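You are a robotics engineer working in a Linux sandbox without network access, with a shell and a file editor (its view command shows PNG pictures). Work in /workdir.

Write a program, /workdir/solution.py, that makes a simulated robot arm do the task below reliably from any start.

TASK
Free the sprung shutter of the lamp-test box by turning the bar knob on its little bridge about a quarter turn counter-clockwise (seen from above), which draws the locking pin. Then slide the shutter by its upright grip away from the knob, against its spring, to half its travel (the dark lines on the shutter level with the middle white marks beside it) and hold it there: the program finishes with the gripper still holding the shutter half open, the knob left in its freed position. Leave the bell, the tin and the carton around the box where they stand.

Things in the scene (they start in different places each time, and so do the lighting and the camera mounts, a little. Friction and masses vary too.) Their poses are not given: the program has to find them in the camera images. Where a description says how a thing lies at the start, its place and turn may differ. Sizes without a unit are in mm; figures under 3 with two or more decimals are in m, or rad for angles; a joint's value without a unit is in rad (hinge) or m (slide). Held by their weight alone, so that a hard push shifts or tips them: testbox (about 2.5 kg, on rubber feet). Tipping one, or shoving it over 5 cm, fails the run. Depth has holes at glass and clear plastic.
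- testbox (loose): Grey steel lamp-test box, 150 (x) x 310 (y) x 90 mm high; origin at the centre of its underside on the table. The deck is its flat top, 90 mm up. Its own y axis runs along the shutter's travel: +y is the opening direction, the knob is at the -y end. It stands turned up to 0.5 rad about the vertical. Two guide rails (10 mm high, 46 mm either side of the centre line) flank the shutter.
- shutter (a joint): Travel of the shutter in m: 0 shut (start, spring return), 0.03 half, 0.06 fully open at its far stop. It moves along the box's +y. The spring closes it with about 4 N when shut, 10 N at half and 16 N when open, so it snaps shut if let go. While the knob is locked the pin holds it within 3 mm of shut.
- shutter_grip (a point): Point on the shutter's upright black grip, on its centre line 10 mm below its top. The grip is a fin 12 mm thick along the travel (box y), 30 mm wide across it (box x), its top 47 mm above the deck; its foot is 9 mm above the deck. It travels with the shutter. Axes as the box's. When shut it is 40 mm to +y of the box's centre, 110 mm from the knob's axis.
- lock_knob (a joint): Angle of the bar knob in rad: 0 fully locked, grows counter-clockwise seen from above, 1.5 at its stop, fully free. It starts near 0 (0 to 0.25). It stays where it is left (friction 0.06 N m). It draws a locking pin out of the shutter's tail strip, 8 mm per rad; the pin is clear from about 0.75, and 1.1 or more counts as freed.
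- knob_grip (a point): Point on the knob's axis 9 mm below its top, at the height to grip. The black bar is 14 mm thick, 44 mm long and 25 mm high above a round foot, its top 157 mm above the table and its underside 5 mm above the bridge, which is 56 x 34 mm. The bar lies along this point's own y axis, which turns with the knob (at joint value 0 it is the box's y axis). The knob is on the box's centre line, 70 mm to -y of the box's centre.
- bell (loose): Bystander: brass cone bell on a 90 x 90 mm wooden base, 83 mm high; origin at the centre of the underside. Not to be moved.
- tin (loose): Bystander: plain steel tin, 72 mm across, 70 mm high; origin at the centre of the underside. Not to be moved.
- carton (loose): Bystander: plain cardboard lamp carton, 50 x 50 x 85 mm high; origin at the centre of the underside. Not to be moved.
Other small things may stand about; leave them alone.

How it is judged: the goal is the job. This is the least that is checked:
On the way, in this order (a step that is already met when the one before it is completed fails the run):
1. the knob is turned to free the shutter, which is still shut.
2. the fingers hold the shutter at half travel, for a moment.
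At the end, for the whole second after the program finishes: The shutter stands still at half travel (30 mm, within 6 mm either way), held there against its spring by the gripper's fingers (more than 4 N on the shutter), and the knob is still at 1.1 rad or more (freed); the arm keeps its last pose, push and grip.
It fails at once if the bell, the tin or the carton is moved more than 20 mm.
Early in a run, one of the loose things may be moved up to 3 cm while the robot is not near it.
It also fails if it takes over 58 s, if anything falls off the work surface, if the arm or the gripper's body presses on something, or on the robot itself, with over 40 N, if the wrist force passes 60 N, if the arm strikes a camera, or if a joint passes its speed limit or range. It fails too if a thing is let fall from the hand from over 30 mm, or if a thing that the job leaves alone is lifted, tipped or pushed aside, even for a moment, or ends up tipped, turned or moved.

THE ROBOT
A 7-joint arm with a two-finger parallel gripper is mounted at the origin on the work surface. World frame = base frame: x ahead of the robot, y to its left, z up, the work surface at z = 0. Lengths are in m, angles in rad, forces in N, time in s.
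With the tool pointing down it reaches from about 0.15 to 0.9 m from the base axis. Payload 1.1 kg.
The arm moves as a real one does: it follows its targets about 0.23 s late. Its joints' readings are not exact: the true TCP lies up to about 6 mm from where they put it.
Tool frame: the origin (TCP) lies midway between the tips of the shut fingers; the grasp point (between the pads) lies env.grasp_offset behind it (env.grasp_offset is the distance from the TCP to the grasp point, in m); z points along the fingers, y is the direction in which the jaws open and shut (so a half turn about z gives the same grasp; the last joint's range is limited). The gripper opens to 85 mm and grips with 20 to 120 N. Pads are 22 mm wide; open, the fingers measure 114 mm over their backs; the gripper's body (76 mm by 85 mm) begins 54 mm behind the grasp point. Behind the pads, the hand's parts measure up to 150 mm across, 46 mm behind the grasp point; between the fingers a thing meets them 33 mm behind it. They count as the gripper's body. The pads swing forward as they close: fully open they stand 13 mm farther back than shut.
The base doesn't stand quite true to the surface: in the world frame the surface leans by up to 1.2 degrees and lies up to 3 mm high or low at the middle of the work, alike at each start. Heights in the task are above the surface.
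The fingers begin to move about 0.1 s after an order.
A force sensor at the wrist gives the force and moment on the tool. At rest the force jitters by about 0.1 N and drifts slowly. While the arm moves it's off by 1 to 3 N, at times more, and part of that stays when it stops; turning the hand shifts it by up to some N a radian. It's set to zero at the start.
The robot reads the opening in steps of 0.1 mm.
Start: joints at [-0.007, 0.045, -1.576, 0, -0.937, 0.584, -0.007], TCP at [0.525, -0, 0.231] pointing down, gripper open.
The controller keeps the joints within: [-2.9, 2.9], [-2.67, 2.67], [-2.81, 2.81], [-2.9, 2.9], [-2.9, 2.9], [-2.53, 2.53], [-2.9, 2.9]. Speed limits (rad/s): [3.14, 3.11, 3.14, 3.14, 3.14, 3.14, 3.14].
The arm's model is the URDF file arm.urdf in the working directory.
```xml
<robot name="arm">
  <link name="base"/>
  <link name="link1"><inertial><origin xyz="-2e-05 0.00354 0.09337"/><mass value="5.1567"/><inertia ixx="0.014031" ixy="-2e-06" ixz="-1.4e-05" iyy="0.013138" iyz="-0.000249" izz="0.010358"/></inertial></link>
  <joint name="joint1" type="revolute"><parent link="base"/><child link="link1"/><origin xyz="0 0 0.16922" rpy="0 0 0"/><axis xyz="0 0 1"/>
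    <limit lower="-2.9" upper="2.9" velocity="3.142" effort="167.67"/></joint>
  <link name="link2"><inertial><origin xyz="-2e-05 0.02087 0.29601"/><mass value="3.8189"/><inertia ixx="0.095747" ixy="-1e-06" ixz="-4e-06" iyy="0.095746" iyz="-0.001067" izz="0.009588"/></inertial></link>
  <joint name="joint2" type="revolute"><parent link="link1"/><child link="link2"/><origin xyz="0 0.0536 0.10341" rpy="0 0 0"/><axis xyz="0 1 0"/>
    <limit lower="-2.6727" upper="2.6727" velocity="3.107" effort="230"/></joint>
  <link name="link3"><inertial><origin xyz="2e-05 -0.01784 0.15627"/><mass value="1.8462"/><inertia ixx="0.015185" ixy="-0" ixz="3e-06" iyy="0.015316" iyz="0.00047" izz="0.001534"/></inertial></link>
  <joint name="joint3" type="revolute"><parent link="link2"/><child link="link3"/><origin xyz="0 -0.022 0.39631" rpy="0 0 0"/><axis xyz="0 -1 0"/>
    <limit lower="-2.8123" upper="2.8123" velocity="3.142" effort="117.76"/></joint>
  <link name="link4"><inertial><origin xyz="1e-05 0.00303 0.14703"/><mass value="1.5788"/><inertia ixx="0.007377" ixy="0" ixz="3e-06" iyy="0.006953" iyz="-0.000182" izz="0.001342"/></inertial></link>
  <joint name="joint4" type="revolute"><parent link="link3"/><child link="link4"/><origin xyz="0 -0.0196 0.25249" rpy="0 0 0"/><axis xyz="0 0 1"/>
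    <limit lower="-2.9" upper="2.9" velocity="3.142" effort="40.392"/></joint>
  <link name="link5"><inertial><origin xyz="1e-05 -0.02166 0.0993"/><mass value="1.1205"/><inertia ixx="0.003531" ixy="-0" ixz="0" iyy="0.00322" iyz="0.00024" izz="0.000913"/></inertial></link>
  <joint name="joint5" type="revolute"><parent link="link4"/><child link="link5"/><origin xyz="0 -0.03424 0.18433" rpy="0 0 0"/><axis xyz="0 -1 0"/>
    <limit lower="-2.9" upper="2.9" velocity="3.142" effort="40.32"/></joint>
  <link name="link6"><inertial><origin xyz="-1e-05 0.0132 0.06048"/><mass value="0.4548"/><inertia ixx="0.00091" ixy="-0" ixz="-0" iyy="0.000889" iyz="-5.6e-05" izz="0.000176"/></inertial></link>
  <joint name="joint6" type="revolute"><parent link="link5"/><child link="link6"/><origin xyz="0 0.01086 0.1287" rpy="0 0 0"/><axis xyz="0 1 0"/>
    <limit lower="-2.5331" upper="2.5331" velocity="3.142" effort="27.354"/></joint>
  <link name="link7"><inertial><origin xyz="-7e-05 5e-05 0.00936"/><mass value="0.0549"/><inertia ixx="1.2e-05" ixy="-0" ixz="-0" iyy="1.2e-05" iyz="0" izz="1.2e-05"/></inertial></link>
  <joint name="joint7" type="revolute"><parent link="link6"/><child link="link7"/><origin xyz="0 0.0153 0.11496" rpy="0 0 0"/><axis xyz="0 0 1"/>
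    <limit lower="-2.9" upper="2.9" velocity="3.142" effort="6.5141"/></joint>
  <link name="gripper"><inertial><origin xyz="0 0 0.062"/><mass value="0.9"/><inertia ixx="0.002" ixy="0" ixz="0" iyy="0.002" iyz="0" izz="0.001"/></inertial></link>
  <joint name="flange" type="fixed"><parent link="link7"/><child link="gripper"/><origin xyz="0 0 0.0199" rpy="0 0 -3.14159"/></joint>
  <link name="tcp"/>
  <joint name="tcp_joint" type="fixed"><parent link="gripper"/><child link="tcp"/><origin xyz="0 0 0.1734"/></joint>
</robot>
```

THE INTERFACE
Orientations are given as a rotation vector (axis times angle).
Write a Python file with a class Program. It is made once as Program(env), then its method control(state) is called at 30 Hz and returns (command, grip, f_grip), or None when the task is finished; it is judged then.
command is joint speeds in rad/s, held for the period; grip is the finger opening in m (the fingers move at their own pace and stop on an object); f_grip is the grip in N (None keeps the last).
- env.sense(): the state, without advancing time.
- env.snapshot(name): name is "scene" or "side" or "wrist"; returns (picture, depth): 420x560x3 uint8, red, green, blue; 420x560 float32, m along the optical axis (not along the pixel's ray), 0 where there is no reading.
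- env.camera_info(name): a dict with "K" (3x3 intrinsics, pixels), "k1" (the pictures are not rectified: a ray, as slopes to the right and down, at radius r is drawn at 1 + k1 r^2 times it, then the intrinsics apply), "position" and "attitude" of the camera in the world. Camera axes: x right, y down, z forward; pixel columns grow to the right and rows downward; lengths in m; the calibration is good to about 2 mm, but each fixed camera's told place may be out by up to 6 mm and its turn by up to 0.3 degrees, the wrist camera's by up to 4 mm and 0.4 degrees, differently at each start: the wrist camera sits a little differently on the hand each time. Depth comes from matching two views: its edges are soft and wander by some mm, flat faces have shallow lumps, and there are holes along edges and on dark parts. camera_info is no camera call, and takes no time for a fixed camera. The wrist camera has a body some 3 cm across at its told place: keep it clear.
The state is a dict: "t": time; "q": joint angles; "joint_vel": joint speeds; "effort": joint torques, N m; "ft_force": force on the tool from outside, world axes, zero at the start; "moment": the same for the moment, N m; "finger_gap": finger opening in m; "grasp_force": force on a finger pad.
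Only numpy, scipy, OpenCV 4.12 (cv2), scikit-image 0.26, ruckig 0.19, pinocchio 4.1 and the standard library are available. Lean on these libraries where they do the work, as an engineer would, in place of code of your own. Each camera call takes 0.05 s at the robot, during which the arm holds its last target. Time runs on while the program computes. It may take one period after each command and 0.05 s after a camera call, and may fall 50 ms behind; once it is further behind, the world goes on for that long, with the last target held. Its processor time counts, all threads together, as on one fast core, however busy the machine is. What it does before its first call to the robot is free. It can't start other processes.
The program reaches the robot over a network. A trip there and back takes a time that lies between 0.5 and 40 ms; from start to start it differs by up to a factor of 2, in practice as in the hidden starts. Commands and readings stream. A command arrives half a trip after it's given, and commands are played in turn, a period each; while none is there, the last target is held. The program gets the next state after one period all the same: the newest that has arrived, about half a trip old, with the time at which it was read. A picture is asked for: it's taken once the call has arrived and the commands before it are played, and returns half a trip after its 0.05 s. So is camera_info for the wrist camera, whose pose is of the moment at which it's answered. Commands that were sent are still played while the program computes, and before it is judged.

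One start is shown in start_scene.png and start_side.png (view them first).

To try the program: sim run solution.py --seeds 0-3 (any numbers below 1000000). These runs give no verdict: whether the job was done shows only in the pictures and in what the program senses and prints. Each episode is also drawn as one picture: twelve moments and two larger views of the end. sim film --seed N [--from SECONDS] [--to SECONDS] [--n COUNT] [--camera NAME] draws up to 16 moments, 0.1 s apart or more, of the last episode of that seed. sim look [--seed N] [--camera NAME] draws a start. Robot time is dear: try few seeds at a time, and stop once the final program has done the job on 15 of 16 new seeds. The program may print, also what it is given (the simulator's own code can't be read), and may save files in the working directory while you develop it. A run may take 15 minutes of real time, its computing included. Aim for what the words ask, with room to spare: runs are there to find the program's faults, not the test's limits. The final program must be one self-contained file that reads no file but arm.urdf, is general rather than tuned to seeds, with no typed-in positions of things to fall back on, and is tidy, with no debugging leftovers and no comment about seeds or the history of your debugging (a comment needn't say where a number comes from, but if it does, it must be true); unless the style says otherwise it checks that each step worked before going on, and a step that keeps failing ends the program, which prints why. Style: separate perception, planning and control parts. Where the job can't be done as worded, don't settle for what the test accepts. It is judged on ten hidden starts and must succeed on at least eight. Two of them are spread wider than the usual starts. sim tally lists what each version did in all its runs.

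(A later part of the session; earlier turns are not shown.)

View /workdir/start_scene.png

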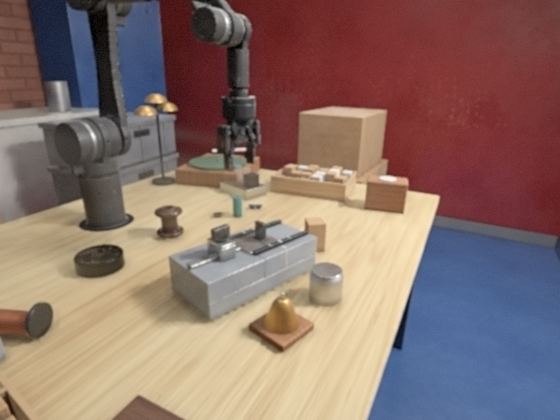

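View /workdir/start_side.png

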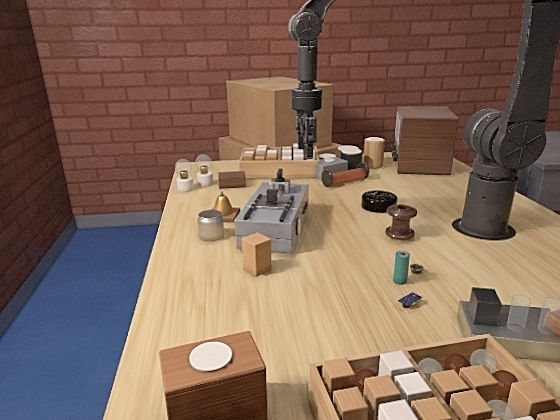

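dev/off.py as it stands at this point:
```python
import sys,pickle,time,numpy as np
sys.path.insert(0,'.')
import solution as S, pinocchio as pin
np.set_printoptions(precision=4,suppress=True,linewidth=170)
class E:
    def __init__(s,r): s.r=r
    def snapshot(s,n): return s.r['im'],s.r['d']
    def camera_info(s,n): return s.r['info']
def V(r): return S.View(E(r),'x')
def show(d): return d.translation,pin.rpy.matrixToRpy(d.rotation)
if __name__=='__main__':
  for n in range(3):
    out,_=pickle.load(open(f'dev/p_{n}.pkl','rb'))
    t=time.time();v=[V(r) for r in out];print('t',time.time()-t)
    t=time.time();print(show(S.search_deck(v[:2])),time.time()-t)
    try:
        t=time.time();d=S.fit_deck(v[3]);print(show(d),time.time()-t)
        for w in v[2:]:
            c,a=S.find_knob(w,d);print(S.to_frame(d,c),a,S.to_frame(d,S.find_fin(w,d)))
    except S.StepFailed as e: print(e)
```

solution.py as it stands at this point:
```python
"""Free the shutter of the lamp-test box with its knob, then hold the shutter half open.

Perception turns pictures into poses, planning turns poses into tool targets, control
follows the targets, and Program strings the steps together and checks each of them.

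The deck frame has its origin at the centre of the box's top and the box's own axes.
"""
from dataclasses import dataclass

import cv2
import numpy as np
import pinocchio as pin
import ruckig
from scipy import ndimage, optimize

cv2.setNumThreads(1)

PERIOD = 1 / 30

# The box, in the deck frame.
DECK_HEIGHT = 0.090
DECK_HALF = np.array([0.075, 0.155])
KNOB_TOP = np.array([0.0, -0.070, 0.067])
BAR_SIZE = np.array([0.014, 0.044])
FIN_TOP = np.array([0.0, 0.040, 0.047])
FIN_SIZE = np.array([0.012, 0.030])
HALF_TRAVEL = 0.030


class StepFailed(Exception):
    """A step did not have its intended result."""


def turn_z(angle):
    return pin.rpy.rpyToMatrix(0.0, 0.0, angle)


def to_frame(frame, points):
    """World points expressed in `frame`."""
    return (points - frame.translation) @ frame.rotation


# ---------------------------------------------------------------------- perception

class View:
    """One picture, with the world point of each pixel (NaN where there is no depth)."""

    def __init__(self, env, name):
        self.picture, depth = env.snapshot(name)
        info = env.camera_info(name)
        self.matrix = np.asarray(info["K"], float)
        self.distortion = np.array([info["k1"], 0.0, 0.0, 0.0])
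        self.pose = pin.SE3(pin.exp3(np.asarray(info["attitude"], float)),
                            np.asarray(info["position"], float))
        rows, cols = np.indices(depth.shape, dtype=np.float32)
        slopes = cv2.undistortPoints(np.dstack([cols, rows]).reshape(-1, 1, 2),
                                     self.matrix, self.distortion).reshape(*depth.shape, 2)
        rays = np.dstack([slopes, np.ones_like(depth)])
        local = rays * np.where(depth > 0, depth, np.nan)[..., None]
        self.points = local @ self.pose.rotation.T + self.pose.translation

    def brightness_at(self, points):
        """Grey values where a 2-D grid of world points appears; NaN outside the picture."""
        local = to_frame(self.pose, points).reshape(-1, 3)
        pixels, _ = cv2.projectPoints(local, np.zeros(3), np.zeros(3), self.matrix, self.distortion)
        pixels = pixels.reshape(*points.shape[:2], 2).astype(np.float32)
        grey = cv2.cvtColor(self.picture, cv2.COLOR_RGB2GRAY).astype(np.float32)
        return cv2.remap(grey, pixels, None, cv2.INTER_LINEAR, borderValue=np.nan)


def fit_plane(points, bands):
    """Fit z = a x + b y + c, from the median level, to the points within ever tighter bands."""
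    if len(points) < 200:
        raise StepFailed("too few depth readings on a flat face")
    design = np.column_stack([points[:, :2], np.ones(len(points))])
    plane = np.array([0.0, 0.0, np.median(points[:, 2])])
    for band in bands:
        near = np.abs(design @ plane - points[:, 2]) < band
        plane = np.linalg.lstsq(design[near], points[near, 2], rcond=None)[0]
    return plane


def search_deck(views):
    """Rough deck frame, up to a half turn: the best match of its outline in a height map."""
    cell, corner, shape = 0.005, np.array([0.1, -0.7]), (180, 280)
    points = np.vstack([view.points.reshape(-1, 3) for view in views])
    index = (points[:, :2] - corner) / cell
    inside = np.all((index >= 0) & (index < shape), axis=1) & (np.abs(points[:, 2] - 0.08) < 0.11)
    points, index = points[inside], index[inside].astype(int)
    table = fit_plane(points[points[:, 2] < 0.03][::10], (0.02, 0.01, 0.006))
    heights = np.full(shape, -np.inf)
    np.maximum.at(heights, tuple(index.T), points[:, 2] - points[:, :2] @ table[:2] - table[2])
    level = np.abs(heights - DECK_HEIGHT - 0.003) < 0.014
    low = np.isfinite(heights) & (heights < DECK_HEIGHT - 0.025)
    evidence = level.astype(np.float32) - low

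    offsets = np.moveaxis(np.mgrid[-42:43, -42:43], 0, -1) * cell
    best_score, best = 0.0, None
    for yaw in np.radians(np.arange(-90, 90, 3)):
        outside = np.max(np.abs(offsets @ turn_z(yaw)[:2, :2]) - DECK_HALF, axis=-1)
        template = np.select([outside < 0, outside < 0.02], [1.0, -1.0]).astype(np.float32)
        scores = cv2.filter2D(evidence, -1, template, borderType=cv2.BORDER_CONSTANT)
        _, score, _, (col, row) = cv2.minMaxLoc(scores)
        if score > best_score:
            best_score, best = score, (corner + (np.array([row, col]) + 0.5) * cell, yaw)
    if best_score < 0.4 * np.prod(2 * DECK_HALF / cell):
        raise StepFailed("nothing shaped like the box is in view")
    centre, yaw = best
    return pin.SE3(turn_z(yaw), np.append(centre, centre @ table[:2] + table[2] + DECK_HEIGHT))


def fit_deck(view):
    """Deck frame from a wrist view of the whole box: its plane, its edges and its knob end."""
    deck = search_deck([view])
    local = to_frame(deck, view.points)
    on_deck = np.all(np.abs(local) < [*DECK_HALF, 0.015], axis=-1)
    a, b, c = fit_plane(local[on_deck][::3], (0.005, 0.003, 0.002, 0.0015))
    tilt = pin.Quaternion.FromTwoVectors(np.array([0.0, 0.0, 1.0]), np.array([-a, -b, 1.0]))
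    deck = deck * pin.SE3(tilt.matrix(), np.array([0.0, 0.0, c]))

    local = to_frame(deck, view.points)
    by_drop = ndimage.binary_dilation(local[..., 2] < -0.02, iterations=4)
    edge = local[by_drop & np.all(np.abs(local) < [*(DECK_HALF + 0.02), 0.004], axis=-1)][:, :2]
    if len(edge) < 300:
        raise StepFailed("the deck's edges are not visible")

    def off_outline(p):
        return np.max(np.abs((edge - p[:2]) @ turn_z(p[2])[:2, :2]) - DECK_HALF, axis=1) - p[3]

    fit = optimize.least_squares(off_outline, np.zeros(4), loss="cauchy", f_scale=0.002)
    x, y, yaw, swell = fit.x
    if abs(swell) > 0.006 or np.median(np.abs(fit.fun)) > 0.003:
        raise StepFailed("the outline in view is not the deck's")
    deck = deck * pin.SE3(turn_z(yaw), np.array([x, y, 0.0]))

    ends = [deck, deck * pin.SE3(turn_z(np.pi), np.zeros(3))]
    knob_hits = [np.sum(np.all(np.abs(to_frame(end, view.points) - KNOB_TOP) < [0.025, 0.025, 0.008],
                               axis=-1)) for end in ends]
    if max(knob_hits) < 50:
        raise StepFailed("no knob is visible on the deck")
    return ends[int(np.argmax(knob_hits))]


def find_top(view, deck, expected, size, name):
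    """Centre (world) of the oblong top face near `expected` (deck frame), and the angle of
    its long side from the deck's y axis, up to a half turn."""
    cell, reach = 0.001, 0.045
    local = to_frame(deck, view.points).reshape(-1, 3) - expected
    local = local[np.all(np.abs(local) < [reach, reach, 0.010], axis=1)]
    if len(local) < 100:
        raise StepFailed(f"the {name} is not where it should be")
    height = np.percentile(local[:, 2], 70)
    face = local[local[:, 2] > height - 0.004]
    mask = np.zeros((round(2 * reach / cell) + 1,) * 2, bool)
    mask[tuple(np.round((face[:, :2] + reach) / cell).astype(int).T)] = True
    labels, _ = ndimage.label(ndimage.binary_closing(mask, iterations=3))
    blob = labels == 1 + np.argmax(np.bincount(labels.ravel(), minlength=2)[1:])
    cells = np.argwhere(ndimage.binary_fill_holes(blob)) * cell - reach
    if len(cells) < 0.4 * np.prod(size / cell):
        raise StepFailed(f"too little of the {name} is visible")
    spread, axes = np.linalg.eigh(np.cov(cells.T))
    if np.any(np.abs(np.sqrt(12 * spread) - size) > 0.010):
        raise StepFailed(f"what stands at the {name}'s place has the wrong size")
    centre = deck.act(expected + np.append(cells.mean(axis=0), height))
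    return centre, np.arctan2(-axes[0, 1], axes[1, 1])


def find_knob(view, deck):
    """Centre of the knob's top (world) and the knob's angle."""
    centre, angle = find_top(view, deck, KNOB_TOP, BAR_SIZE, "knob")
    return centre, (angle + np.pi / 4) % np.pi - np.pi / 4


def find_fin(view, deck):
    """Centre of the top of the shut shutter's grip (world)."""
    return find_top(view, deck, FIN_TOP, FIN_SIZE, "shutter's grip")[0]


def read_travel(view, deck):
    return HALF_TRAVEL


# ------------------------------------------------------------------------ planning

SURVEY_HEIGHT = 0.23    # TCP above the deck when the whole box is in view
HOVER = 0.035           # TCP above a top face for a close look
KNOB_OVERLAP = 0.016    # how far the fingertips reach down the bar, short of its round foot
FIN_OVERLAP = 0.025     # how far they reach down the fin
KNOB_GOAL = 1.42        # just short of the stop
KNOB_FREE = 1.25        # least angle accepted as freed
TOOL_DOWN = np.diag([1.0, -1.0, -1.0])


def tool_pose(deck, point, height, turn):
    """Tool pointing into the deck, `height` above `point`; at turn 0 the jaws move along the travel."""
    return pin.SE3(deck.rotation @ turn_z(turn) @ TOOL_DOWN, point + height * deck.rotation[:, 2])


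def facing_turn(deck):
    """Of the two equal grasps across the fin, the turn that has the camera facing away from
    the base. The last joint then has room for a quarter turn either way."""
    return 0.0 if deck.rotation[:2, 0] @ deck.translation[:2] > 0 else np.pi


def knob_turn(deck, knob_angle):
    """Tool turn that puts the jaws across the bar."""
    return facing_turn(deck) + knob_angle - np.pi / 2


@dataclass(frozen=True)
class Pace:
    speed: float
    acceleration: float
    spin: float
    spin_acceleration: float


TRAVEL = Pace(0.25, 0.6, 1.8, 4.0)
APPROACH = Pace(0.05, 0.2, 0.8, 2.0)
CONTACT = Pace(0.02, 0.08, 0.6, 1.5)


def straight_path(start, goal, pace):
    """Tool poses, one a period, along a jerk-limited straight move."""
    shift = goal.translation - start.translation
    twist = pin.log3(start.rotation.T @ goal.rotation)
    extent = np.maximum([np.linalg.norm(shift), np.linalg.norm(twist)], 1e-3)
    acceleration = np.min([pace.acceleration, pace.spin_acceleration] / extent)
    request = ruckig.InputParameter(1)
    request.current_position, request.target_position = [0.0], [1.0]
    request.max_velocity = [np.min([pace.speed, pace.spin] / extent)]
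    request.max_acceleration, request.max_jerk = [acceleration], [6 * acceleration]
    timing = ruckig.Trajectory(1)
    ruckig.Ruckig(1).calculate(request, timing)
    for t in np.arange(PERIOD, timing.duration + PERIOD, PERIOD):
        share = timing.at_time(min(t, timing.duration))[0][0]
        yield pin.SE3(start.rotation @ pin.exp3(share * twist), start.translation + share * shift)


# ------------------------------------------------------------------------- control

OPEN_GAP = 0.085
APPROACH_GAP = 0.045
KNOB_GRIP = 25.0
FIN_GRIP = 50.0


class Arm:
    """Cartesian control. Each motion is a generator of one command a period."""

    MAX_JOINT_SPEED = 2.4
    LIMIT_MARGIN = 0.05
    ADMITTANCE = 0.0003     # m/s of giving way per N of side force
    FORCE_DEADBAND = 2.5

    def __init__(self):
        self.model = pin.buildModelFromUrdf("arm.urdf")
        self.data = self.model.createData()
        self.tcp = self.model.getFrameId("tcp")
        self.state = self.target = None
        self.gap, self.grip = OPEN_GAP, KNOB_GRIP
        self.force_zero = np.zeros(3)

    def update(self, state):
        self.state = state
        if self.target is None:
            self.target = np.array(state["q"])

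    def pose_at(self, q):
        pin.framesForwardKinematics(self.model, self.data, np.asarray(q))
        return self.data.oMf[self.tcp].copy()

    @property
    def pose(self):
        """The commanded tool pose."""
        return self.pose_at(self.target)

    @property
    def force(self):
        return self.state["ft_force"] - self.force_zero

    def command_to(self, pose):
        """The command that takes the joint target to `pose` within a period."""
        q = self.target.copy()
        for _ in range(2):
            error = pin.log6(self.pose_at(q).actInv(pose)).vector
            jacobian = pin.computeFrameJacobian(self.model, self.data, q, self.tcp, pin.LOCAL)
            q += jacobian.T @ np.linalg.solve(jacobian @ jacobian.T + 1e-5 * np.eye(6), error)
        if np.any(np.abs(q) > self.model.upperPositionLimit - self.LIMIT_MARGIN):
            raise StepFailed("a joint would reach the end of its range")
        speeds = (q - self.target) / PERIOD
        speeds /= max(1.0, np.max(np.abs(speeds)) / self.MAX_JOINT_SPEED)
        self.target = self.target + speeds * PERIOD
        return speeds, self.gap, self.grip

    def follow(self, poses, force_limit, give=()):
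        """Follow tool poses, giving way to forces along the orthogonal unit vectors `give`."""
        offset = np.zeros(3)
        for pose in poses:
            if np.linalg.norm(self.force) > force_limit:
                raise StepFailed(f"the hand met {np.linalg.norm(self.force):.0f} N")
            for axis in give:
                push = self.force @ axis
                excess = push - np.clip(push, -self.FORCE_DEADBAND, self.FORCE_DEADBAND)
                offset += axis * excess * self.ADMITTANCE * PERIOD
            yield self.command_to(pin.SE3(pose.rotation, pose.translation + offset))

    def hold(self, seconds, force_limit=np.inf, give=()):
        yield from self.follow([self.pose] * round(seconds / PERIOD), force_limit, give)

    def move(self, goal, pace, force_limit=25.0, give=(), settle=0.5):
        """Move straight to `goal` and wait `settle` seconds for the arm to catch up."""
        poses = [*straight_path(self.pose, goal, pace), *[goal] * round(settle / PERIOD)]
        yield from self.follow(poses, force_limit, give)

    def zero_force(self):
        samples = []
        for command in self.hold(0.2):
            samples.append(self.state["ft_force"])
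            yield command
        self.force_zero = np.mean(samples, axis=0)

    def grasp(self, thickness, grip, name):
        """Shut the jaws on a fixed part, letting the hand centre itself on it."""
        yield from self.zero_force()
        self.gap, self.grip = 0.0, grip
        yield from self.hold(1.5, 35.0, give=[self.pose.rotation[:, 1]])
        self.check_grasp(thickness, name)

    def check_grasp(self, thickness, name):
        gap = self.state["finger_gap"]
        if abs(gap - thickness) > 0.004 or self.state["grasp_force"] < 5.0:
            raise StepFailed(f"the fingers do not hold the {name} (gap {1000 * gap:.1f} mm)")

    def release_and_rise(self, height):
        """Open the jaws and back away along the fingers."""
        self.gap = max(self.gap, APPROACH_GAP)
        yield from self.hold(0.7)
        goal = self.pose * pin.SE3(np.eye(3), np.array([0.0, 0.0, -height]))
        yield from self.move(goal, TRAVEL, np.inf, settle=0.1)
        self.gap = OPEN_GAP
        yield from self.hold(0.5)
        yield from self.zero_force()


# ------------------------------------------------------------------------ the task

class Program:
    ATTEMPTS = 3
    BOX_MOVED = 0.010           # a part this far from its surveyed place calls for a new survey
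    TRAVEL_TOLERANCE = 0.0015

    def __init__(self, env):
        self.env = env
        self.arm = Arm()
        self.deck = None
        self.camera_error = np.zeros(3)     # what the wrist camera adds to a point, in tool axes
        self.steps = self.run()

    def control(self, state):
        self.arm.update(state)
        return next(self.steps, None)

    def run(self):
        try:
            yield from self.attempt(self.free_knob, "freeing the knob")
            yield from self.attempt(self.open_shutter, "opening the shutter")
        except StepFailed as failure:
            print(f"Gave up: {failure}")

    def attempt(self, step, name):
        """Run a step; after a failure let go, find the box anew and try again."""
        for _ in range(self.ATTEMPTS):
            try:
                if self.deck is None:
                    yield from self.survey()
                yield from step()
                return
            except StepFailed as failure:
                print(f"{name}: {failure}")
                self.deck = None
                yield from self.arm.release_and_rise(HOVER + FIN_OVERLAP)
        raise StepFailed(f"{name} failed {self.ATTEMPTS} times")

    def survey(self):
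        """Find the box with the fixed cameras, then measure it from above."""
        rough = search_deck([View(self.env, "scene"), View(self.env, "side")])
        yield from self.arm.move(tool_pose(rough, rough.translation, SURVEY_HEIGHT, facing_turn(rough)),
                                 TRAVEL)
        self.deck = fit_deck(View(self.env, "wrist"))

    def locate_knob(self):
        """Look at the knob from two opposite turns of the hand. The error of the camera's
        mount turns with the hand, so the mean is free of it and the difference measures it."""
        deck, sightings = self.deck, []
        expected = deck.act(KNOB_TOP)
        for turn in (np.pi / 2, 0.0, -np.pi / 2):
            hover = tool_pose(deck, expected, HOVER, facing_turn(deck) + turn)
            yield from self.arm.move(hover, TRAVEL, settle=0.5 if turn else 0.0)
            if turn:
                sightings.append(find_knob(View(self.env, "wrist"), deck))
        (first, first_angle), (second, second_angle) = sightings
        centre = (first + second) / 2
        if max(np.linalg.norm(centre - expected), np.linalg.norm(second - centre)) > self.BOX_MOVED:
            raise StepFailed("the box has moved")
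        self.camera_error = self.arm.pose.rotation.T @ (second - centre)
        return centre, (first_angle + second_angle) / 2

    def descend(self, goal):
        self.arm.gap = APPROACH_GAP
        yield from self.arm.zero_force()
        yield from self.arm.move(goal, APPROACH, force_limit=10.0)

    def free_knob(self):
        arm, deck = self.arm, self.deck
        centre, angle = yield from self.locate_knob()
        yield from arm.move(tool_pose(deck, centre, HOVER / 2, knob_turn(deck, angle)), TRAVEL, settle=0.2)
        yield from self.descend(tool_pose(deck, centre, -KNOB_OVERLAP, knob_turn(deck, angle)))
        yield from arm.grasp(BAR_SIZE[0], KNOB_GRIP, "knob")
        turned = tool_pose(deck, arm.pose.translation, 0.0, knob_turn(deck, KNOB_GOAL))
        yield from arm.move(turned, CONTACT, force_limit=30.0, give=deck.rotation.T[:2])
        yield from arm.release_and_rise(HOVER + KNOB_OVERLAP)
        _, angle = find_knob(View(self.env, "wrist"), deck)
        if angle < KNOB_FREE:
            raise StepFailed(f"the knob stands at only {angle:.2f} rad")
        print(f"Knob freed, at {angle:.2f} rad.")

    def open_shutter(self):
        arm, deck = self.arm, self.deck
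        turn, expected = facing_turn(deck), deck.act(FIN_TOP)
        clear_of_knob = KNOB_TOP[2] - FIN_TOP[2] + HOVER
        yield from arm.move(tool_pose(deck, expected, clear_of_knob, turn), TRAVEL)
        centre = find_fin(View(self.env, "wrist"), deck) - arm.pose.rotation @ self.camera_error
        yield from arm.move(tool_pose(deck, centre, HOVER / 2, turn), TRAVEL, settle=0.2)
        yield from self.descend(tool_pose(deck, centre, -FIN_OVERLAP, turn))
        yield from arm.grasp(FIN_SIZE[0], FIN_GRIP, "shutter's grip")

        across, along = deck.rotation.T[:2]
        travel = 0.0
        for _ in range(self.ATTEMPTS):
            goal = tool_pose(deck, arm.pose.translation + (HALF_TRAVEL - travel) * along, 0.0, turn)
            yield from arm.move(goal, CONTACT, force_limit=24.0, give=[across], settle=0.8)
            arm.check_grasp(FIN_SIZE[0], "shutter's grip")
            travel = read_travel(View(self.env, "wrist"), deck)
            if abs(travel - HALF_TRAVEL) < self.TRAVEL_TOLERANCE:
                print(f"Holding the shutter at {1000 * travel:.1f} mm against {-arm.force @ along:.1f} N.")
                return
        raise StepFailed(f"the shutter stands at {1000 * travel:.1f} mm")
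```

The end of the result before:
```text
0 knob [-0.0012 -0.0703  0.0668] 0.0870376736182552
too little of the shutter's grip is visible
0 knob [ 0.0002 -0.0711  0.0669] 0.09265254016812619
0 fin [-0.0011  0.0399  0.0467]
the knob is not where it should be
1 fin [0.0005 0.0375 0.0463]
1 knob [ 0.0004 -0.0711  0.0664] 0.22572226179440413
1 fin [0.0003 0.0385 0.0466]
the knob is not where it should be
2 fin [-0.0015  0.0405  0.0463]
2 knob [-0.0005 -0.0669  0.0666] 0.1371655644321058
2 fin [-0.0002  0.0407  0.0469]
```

```bash
cd /workdir; python3 - <<'E'
s=open('solution.py').read()
a=s.index('def facing_turn'); b=s.index('@dataclass(frozen')
s=s[:a]+'''def outward_turn(deck):
    """The turn that has the camera facing away from the base: the last joint's mid-range."""
    outward = deck.rotation.T @ [*deck.translation[:2], 0.0]
    return np.arctan2(outward[1], outward[0])


def easiest_turn(deck, turn):
    """Of the two equal grasps a half turn apart, the one nearer the last joint's mid-range."""
    return turn + np.pi * np.round((outward_turn(deck) - turn) / np.pi)


def knob_turns(deck, knob_angle):
    """Tool turns that put the jaws across the bar, as it stands and once it is freed."""
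    sweep = KNOB_GOAL - knob_angle
    middle = easiest_turn(deck, knob_angle + sweep / 2 - np.pi / 2)
    return middle - sweep / 2, middle + sweep / 2


def heading(pose):
    """The tool's turn about the vertical, wrapped where the last joint cannot go."""
    outward = np.arctan2(pose.translation[1], pose.translation[0])
    tool_x = turn_z(-outward) @ pose.rotation[:, 0]
    return outward + np.arctan2(tool_x[1], tool_x[0])


'''+s[b:]
s=s.replace('''    twist = pin.log3(start.rotation.T @ goal.rotation)
    extent = np.maximum([np.linalg.norm(shift), np.linalg.norm(twist)], 1e-3)
''','''    sweep = heading(goal) - heading(start)
    tilt = pin.log3((turn_z(sweep) @ start.rotation).T @ goal.rotation)
    extent = np.maximum([np.linalg.norm(shift), np.linalg.norm([sweep, *tilt])], 1e-3)
''')
s=s.replace('''        yield pin.SE3(start.rotation @ pin.exp3(share * twist), start.translation + share * shift)
''','''        yield pin.SE3(turn_z(share * sweep) @ start.rotation @ pin.exp3(share * tilt),
                      start.translation + share * shift)
''')
s=s.replace('''        yield from self.arm.move(tool_pose(rough, rough.translation, SURVEY_HEIGHT, facing_turn(rough)),
                                 TRAVEL)
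''','''        above = tool_pose(rough, rough.translation, SURVEY_HEIGHT, easiest_turn(rough, 0.0))
        yield from self.arm.move(above, TRAVEL)
''')
s=s.replace('''        for turn in (np.pi / 2, 0.0, -np.pi / 2):
            hover = tool_pose(deck, expected, HOVER, facing_turn(deck) + turn)
            yield from self.arm.move(hover, TRAVEL, settle=0.5 if turn else 0.0)
            if turn:
                sightings.append(find_knob(View(self.env, "wrist"), deck))
''','''        for turn in outward_turn(deck) + np.array([np.pi / 2, -np.pi / 2]):
            yield from self.arm.move(tool_pose(deck, expected, HOVER, turn), TRAVEL)
            sightings.append(find_knob(View(self.env, "wrist"), deck))
''')
s=s.replace('''        yield from arm.move(tool_pose(deck, centre, HOVER / 2, knob_turn(deck, angle)), TRAVEL, settle=0.2)
        yield from self.descend(tool_pose(deck, centre, -KNOB_OVERLAP, knob_turn(deck, angle)))
''','''        grasp_turn, freed_turn = knob_turns(deck, angle)
        yield from self.descend(centre, KNOB_OVERLAP, grasp_turn)
''').replace("0.0, knob_turn(deck, KNOB_GOAL))","0.0, freed_turn)")
s=s.replace('''    def descend(self, goal):
        self.arm.gap = APPROACH_GAP
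        yield from self.arm.zero_force()
        yield from self.arm.move(goal, APPROACH, force_limit=10.0)
''','''    def descend(self, top, overlap, turn):
        """Line up over a part and lower the open jaws around it, stopping at any touch."""
        self.arm.gap = APPROACH_GAP
        yield from self.arm.move(tool_pose(self.deck, top, HOVER / 2, turn), TRAVEL)
        yield from self.arm.zero_force()
        yield from self.arm.move(tool_pose(self.deck, top, -overlap, turn), APPROACH, force_limit=10.0)
''')
s=s.replace('''        yield from arm.move(tool_pose(deck, centre, HOVER / 2, turn), TRAVEL, settle=0.2)
        yield from self.descend(tool_pose(deck, centre, -FIN_OVERLAP, turn))
''','''        yield from self.descend(centre, FIN_OVERLAP, turn)
''').replace("facing_turn(deck), deck.act","easiest_turn(deck, 0.0), deck.act")
s=s.replace("give=(), settle=0.5","give=(), settle=0.6")
open('solution.py','w').write(s)
E
cat > dev/tail.py <<'E'

# ---- logging wrapper
import pickle, os
_P=Program
class _Env:
    def __init__(s,e): s.e=e; s.rec=[]; s.p=None
    def snapshot(s,n):
        im,d=s.e.snapshot(n); s.rec.append(dict(name=n,im=im,d=d,t=s.p.arm.state['t'],deck=None if s.p.deck is None else s.p.deck.homogeneous)); return im,d
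    def camera_info(s,n):
        i=s.e.camera_info(n); s.rec[-1]['info']=i; return i
class Program(_P):
    def __init__(s,env):
        e=_Env(env); super().__init__(e); e.p=s; s.log=[]
    def control(s,st):
        r=super().control(st); a=s.arm
        s.log.append(dict(st,cmd=a.pose.homogeneous,T=a.pose_at(st['q']).homogeneous,f=a.force,gap=a.gap))
        if r is None:
            tag='%d'%(abs(s.env.rec[0]['info']['position'][0])*1e6%1e5)
            print('tag',tag,'cam err',np.round(s.camera_error*1e3,1), 'deck',None if s.deck is None else (s.deck.translation.round(3),pin.rpy.matrixToRpy(s.deck.rotation).round(3)))
            pickle.dump((s.env.rec,s.log),open(f'dev/r_{tag}.pkl','wb'))
        return r
E
cat solution.py dev/tail.py > dev/logged.py; sim run dev/logged.py --seeds 0-1
```

```text
seed 0: ran (29.64 s, 0.48 s of it while the program computed)
  peaks (forces smoothed over 0.04 s; joint_speed as a share of its limit): {'wrist_N': 19.0, 'joint_speed': 0.57}
  printed:
    Knob freed, at 1.42 rad.
    Holding the shutter at 30.0 mm against 9.9 N.
    tag 10652 cam err [-1.3  2.  -0. ] deck (array([ 0.552, -0.128,  0.089]), array([-0.003,  0.015, -0.974]))
seed 1: ran (29.31 s, 0.61 s of it while the program computed)
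  peaks (forces smoothed over 0.04 s; joint_speed as a share of its limit): {'wrist_N': 18.97, 'joint_speed': 0.58}
  printed:
    Knob freed, at 1.44 rad.
    Holding the shutter at 30.0 mm against 10.4 N.
    tag 94812 cam err [-1.  -2.2 -0.1] deck (array([0.5  , 0.156, 0.091]), array([0.012, 0.014, 0.385]))
seed 0 drawn, picture: /workdir/pics/film_5_0.png
seed 1 drawn, picture: /workdir/pics/film_5_1.png
2 run
```

View /workdir/pics/film_5_0.png

```bash
cd /workdir; cat > dev/l.py <<'E'
from off import *
import cv2
tag=sys.argv[1]
rec,log=pickle.load(open(f'dev/r_{tag}.pkl','rb'))
D=pin.SE3(rec[-1]['deck'])
ims=[r['im'][...,::-1] for r in rec if r['name']=='wrist'][-6:]
while len(ims)<6: ims.append(ims[0]*0)
cv2.imwrite('dev/l.png',np.vstack([np.hstack(ims[:3]),np.hstack(ims[3:])]))
if len(sys.argv)>2:
  for s in log[::6]:
    if s['t']>float(sys.argv[2]):
        print('%.1f'%s['t'],(S.to_frame(D,s['cmd'][:3,3])*1e3).round(1),(S.to_frame(D,s['T'][:3,3])*1e3).round(1),'%.2f'%pin.rpy.matrixToRpy(D.rotation.T@s['T'][:3,:3])[2],(s['f']@D.rotation).round(1),'%.2f'%s['moment'][2],'%.1f %.1f'%(s['finger_gap']*1e3,s['grasp_force']))
E
python3 dev/l.py 10652 11
```

View /workdir/dev/l.png

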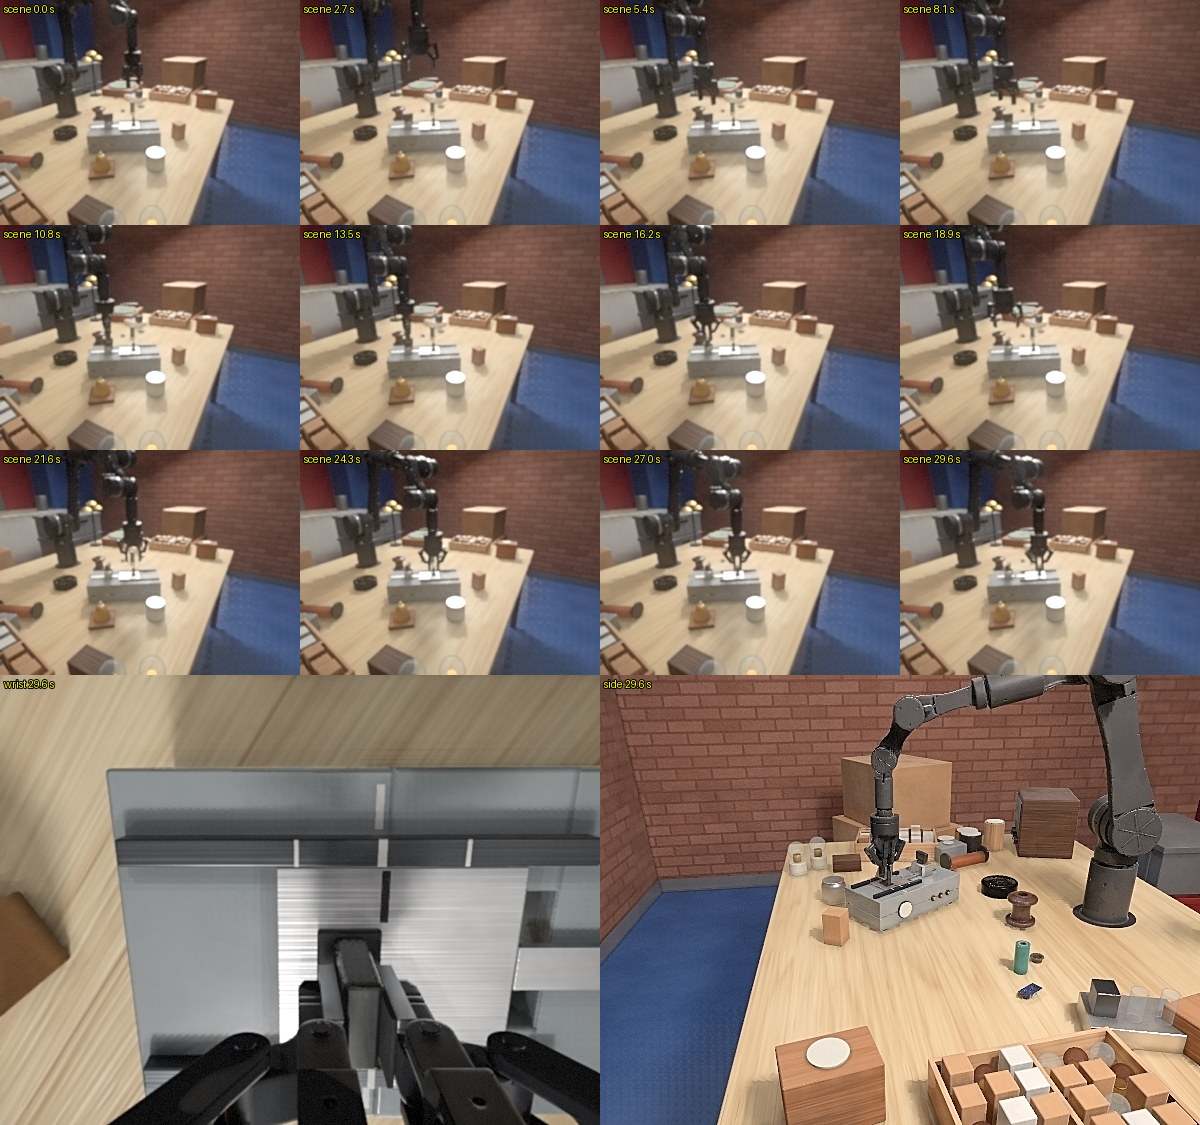

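```text
11.2 [  1.6 -70.5  51.7] [  2.2 -70.3  52.9] -1.36 [-0.4 -0.  -0.5] -0.02 45.0 0.0
11.3 [  1.6 -70.5  51.7] [  2.2 -70.3  52.6] -1.36 [-0.4 -0.2 -0.4] -0.03 45.0 0.0
11.6 [  1.6 -70.5  51.7] [  2.1 -70.3  52.4] -1.36 [-0.4  0.2 -0.3] -0.01 45.0 0.0
11.8 [  1.6 -70.5  51.7] [  2.1 -70.3  52.4] -1.36 [ 0.3 -0.1  0. ] 0.00 45.0 0.0
11.9 [  1.6 -70.5  51.7] [  2.1 -70.3  52.4] -1.36 [ 0.2  0.  -0.3] -0.00 26.7 0.0
12.2 [  1.5 -70.6  51.7] [  1.5 -70.5  52.4] -1.36 [-5.9 -2.  10.7] -0.07 13.3 28.7
12.3 [  1.2 -70.6  51.7] [  1.5 -70.5  52.4] -1.36 [-5.8 -2.  10.7] -0.06 13.3 28.8
12.6 [  1.  -70.6  51.7] [  1.5 -70.5  52.4] -1.36 [-5.9 -2.1 10.9] -0.04 13.3 28.8
12.8 [  0.8 -70.7  51.7] [  1.5 -70.5  52.4] -1.36 [-6.  -2.2 10.8] -0.05 13.3 28.8
12.9 [  0.6 -70.7  51.7] [  1.5 -70.5  52.4] -1.36 [-5.7 -2.  12.1] -0.04 13.3 28.9
13.2 [  0.4 -70.8  51.7] [  1.5 -70.5  52.4] -1.36 [-5.2 -1.5 13.5] -0.03 13.3 29.1
13.3 [  0.2 -70.8  51.7] [  1.5 -70.5  52.4] -1.36 [-5.1 -1.8 13.8] -0.03 13.3 29.1
13.6 [  0.1 -70.8  51.7] [  1.5 -70.5  52.4] -1.36 [-4.6 -2.6 15.1] -0.06 13.3 29.3
13.8 [  0.  -70.8  51.7] [  1.4 -70.5  52.3] -1.31 [-3.5 -3.4 17.2] -0.07 13.3 29.5
13.9 [ -0.  -71.   51.7] [  1.3 -70.4  52.3] -1.22 [-3.  -5.  18.1] -0.06 13.3 29.6
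14.2 [ -0.  -71.   51.7] [  1.3 -70.5  52.3] -1.11 [-2.3 -2.8 17.1] -0.06 13.3 29.5
14.3 [ -0.  -71.   51.7] [  1.3 -70.5  52.4] -0.99 [-1.  -2.8 17. ] -0.07 13.3 29.5
14.6 [ -0.  -71.1  51.7] [  1.2 -70.5  52.3] -0.87 [-1.  -2.6 16.8] -0.07 13.3 29.5
14.8 [ -0.  -71.1  51.7] [  1.2 -70.5  52.3] -0.75 [-1.  -2.9 17.1] -0.07 13.3 29.5
14.9 [ -0.  -71.1  51.7] [  1.2 -70.5  52.4] -0.63 [-1.4 -3.1 16.9] -0.06 13.3 29.6
15.2 [ -0.  -71.1  51.7] [  1.2 -70.5  52.3] -0.51 [-2.7 -3.5 17.2] -0.08 13.3 29.6
15.3 [ -0.  -71.2  51.7] [  1.2 -70.6  52.3] -0.39 [-1.3 -3.2 16.9] -0.07 13.3 29.6
15.6 [ -0.  -71.2  51.7] [  1.2 -70.6  52.3] -0.27 [-1.5 -4.1 17.2] -0.06 13.3 29.6
15.8 [ -0.  -71.3  51.7] [  1.2 -70.6  52.3] -0.19 [-1.7 -2.9 17.8] -0.08 13.3 29.7
15.9 [ -0.  -71.3  51.7] [  1.2 -70.6  52.3] -0.16 [-2.9 -3.4 17.8] -0.03 13.3 29.7
16.1 [ -0.  -71.4  51.7] [  1.2 -70.6  52.3] -0.16 [-2.6 -3.7 17.8] -0.07 13.3 29.7
16.4 [ -0.1 -71.5  51.7] [  1.2 -70.6  52.3] -0.15 [-2.7 -3.6 18. ] -0.05 13.3 29.7
16.6 [ -0.1 -71.5  51.7] [  1.  -70.5  51.9] -0.15 [-1.8  2.5 -0.9] -0.00 16.8 0.0
16.8 [ -0.1 -71.5  51.7] [  0.2 -71.2  50.9] -0.15 [-1.6  1.6  0.3] 0.01 44.7 0.0
16.9 [ -0.1 -71.5  51.7] [  0.2 -71.2  50.9] -0.15 [-1.1  1.6  0.3] -0.01 45.0 0.0
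17.1 [ -0.1 -71.5  51.9] [  0.3 -71.1  51.5] -0.15 [-1.3  1.4  0.5] 0.00 45.0 0.0
17.4 [ -0.1 -71.5  62.4] [  0.5 -71.   52.3] -0.15 [-0.9  1.5 -0.2] -0.02 45.0 0.0
17.6 [ -0.1 -71.5  87.5] [ -1.5 -72.3  58.8] -0.15 [-1.7  1.9 -1.7] -0.02 45.0 0.0
17.8 [ -0.1 -71.5 102. ] [  0.2 -70.8  82.1] -0.15 [-1.1  1.2  0.2] -0.03 45.0 0.0
17.9 [ -0.1 -71.5 102.7] [  0.7 -70.5  98.5] -0.15 [-1.7  2.1  1.3] -0.01 45.0 0.0
18.1 [ -0.1 -71.5 102.7] [  0.1 -71.1 102.1] -0.15 [-0.8  1.7  0.4] 0.00 48.6 0.0
18.4 [ -0.1 -71.5 102.7] [  0.1 -71.2 102.9] -0.15 [-0.6  1.6  0.1] -0.01 76.8 0.0
18.6 [ -0.1 -71.5 102.7] [  0.1 -71.1 103.2] -0.15 [-0.7  1.6  0.4] -0.01 85.0 0.0
18.8 [ -0.1 -71.3 102.7] [  0.2 -71.1 103.3] -0.15 [-0.  -0.  -0.4] -0.01 85.0 0.0
19.0 [ -0.1 -60.7 102.6] [  0.4 -71.  103.7] -0.15 [ 0.4 -0.7 -0.3] -0.03 85.0 0.0
19.2 [ -0.  -27.5 102.4] [ -0.  -62.8 106. ] -0.14 [-0.8 -1.4  0.9] 0.00 85.0 0.0
19.4 [ -0.   13.3 102.2] [  0.7 -34.3 104.3] -0.10 [ 0.3 -0.8 -2. ] -0.00 85.0 0.0
19.6 [ -0.   36.6 102. ] [  0.9   3.2 103.1] -0.05 [-0.4  1.2 -1.2] -0.00 85.0 0.0
19.8 [ -0.  40. 102.] [  0.9  29.1 102.5] -0.01 [-1.1  0.2 -0.2] -0.03 85.0 0.0
20.0 [ -0.  40. 102.] [  0.9  37.3 102.7] -0.00 [-0.5  0.4 -0. ] -0.01 85.0 0.0
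20.2 [ -0.  40. 102.] [  0.6  39.3 103. ] -0.00 [-0.4  0.1  0.2] 0.00 85.0 0.0
20.4 [ -0.  40. 102.] [  0.5  39.9 102.8] -0.00 [-0.4 -0.2 -0.1] -0.00 85.0 0.0
20.7 [ 0.1 40.1 97.2] [  0.4  40.2 102.7] -0.00 [-0.3  0.2 -0.3] -0.01 77.2 0.0
20.9 [ 0.3 40.5 77.4] [  1.3  41.3 100.8] 0.00 [ 0.1 -0.1  0.9] -0.01 48.6 0.0
21.1 [ 0.4 40.7 64.4] [ 1.1 41.2 83.5] 0.00 [ 0.1 -0.7 -0.2] -0.01 45.0 0.0
21.3 [ 0.4 40.7 63.8] [ 0.5 40.7 68.7] 0.00 [0.1 0.6 0.1] -0.00 45.0 0.0
21.5 [ 0.4 40.7 63.8] [ 0.8 41.2 65.6] 0.00 [-1.   0.3 -0.2] 0.00 45.0 0.0
21.7 [ 0.4 40.7 63.8] [ 0.8 41.2 65. ] 0.00 [-0.8  0.3 -0.3] 0.01 45.0 0.0
21.9 [ 0.4 40.7 63.8] [ 0.7 41.2 64.7] 0.00 [-0.4  0.3 -0.1] -0.01 45.0 0.0
22.1 [ 0.4 40.7 63.6] [ 0.7 41.1 64.6] 0.00 [-0.1 -0.   0.2] 0.00 45.0 0.0
22.3 [ 0.4 40.7 58.9] [ 0.8 41.2 64.2] 0.00 [-0.1 -0.2  0.3] -0.01 45.0 0.0
22.5 [ 0.4 40.7 49.3] [ 0.8 41.3 60.4] 0.00 [-0.4 -0.1  0.3] -0.01 45.0 0.0
22.7 [ 0.4 40.7 39.3] [ 0.7 41.1 51.9] 0.00 [ 0.1 -0.8  0.3] -0.01 45.0 0.0
22.9 [ 0.4 40.7 29.3] [ 0.7 41.1 42.2] 0.00 [ 0.1  0.6 -0.1] -0.01 45.0 0.0
23.1 [ 0.4 40.7 22.3] [ 0.7 41.1 32.4] 0.00 [ 0.4 -1.4  0.9] -0.01 45.0 0.0
23.3 [ 0.4 40.7 21.3] [ 0.7 41.  25. ] 0.00 [-0.2 -0.7  0.4] 0.00 45.0 0.0
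23.5 [ 0.4 40.7 21.3] [ 0.8 41.1 22.7] 0.00 [ 0.1 -0.4  0.4] 0.00 45.0 0.0
23.7 [ 0.4 40.7 21.3] [ 0.9 41.2 22.3] 0.00 [ 0.2 -0.5  0.1] -0.01 45.0 0.0
23.9 [ 0.4 40.7 21.3] [ 0.8 41.2 22.1] 0.00 [ 0.3 -0.5  0.1] -0.00 45.0 0.0
24.1 [ 0.4 40.7 21.3] [ 0.8 41.1 22. ] 0.00 [ 0.  -0.1 -0.1] -0.01 45.0 0.0
24.3 [ 0.4 40.7 21.3] [ 0.8 41.1 22. ] 0.00 [ 0.1  0.  -0.3] 0.00 31.7 0.0
24.5 [ 0.4 40.7 21.3] [ 0.8 41.  22.1] -0.00 [-0.4 -4.8 10.4] -0.06 10.9 52.0
24.7 [ 0.4 40.5 21.3] [ 0.8 41.  22.1] -0.00 [-0.7 -4.5  9.8] -0.03 10.9 52.1
24.9 [ 0.4 40.4 21.3] [ 0.8 41.  22.1] -0.00 [-0.4 -4.4 10. ] -0.03 10.9 52.1
25.1 [ 0.4 40.3 21.3] [ 0.8 41.  22.1] -0.00 [-0.4 -4.7 10.1] -0.04 10.9 52.1
25.3 [ 0.4 40.1 21.3] [ 0.8 41.  22.1] -0.00 [-0.6 -4.7  9.9] -0.05 10.9 52.1
25.5 [ 0.4 40.  21.3] [ 0.8 41.  22.1] -0.00 [-0.8 -5.   9.8] -0.04 10.9 52.1
25.7 [ 0.4 40.2 21.3] [ 0.8 41.  22.1] -0.00 [-0.6 -4.6  9.8] -0.03 10.9 52.1
25.9 [ 0.4 42.5 21.3] [ 0.8 41.  22.1] -0.00 [-0.8 -4.7 10.1] -0.01 10.9 52.1
26.1 [ 0.4 46.5 21.3] [ 0.7 41.4 22. ] -0.00 [ 1.9 -5.6 16. ] 0.02 10.9 52.8
26.3 [ 0.4 50.5 21.3] [ 0.7 44.6 22. ] -0.00 [ 1.5 -6.  14.7] 0.03 10.9 52.8
26.5 [ 0.4 54.5 21.3] [ 0.7 48.2 22. ] -0.00 [ 1.7 -6.7 14.9] 0.02 10.9 52.8
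26.7 [ 0.4 58.5 21.3] [ 0.6 51.8 21.9] -0.00 [ 0.8 -7.  15.2] 0.05 10.9 52.8
26.9 [ 0.4 62.5 21.3] [ 0.6 55.4 21.8] -0.00 [ 1.3 -8.6 15. ] 0.05 10.9 52.8
27.1 [ 0.4 66.5 21.3] [ 0.5 59.1 21.8] -0.00 [ 1.7 -8.3 15.1] 0.04 10.9 52.8
27.3 [ 0.4 69.5 21.3] [ 0.5 62.7 21.7] -0.00 [ 1.6 -8.7 15. ] 0.05 10.9 52.9
27.5 [ 0.4 70.  21.3] [ 0.5 65.6 21.7] -0.00 [ 1.5 -9.7 15.7] 0.07 10.9 52.9
27.7 [ 0.4 70.  21.3] [ 0.5 66.6 21.7] -0.00 [ 1.2 -9.7 15.7] 0.05 10.9 52.9
27.9 [ 0.4 70.  21.3] [ 0.5 66.8 21.7] -0.00 [  1.4 -10.1  15.6] 0.06 10.9 52.9
28.1 [ 0.4 70.  21.3] [ 0.5 66.8 21.7] -0.00 [ 1.4 -9.9 15.7] 0.07 10.9 52.9
28.3 [ 0.4 70.  21.3] [ 0.5 66.8 21.7] -0.00 [  1.  -10.   15.3] 0.06 10.9 52.9
```

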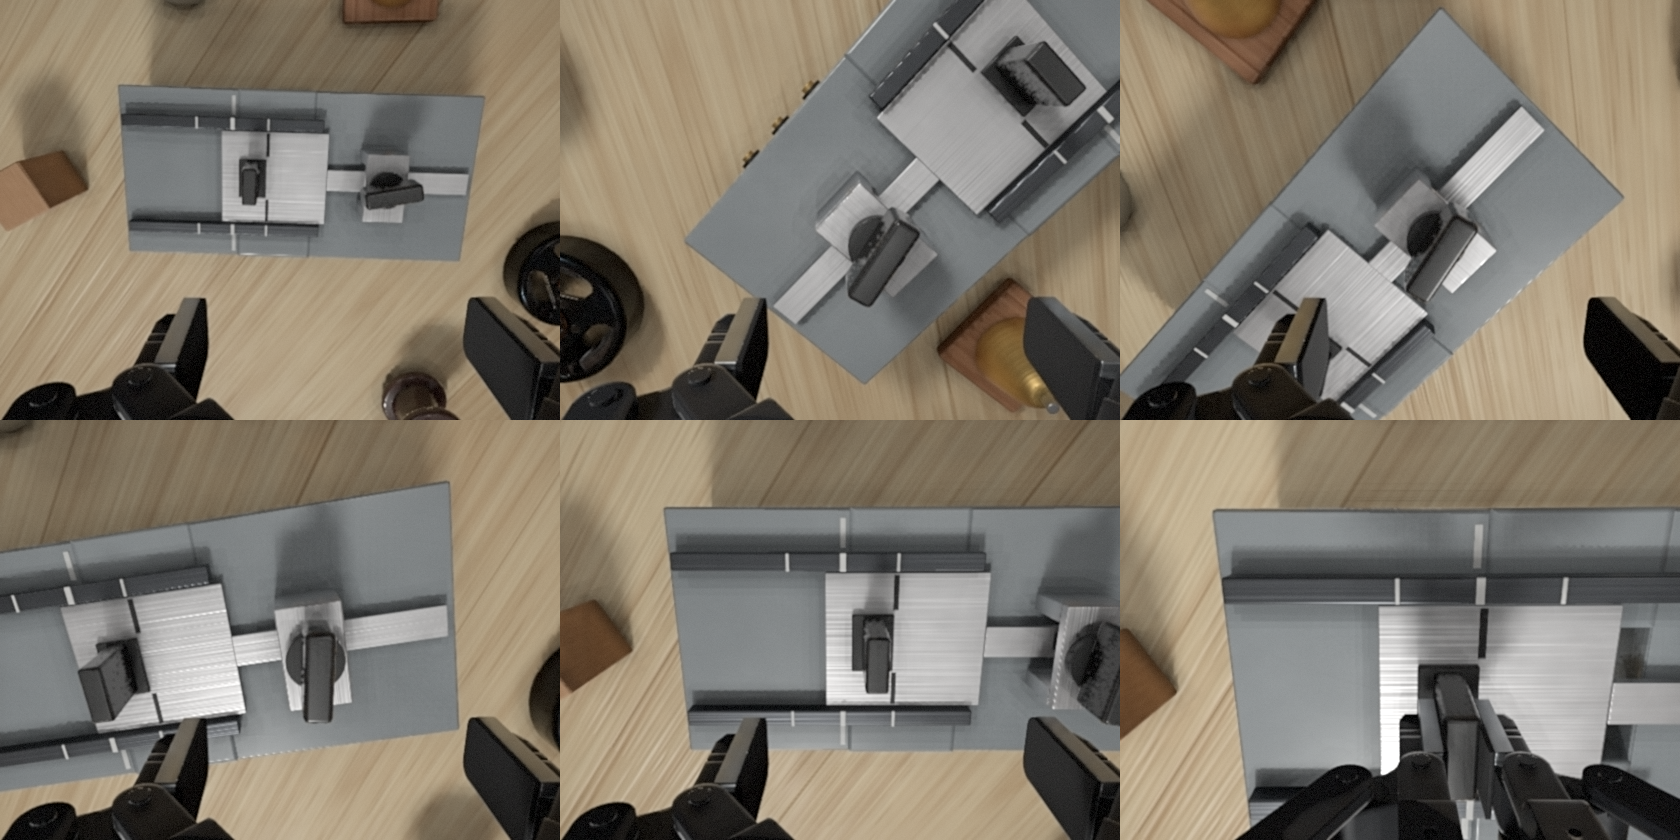

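```bash
cd /workdir; cat > dev/o3.py <<'E'
from off import *
import cv2
o=[]
for tag in('10652','94812'):
  rec,log=pickle.load(open(f'dev/r_{tag}.pkl','rb'));D=pin.SE3(rec[-1]['deck']);row=[]
  for r in rec[-2:]:
    v=V(r);x,y=np.mgrid[0:.08:.0002,-0.02:.13:.0002]
    g=v.brightness_at(np.dstack([x,y,x*0+.008])@D.rotation.T+D.translation)
    g=cv2.cvtColor(np.nan_to_num(g).astype('u1'),8);g[::50,::5]=(0,0,255);g[::5,::50]=(0,0,255);row.append(g)
    L=S.to_frame(D,v.points).reshape(-1,3)
    for a,b in((.022,.035),(.043,.049),(.06,.07)): print(np.median(L[(L[:,0]>a)&(L[:,0]<b)&(abs(L[:,1]-.05)<.015),2]).round(4),end=' ')
    print()
  o.append(np.hstack(row))
cv2.imwrite('dev/l.png',np.vstack(o))
E
python3 dev/o3.py
```

View /workdir/dev/l.png

```text
0.0044 0.0094 -0.0005 
0.0041 0.0091 -0.0008 
0.005 0.0099 -0.0002 
0.0048 0.0098 -0.0001
```

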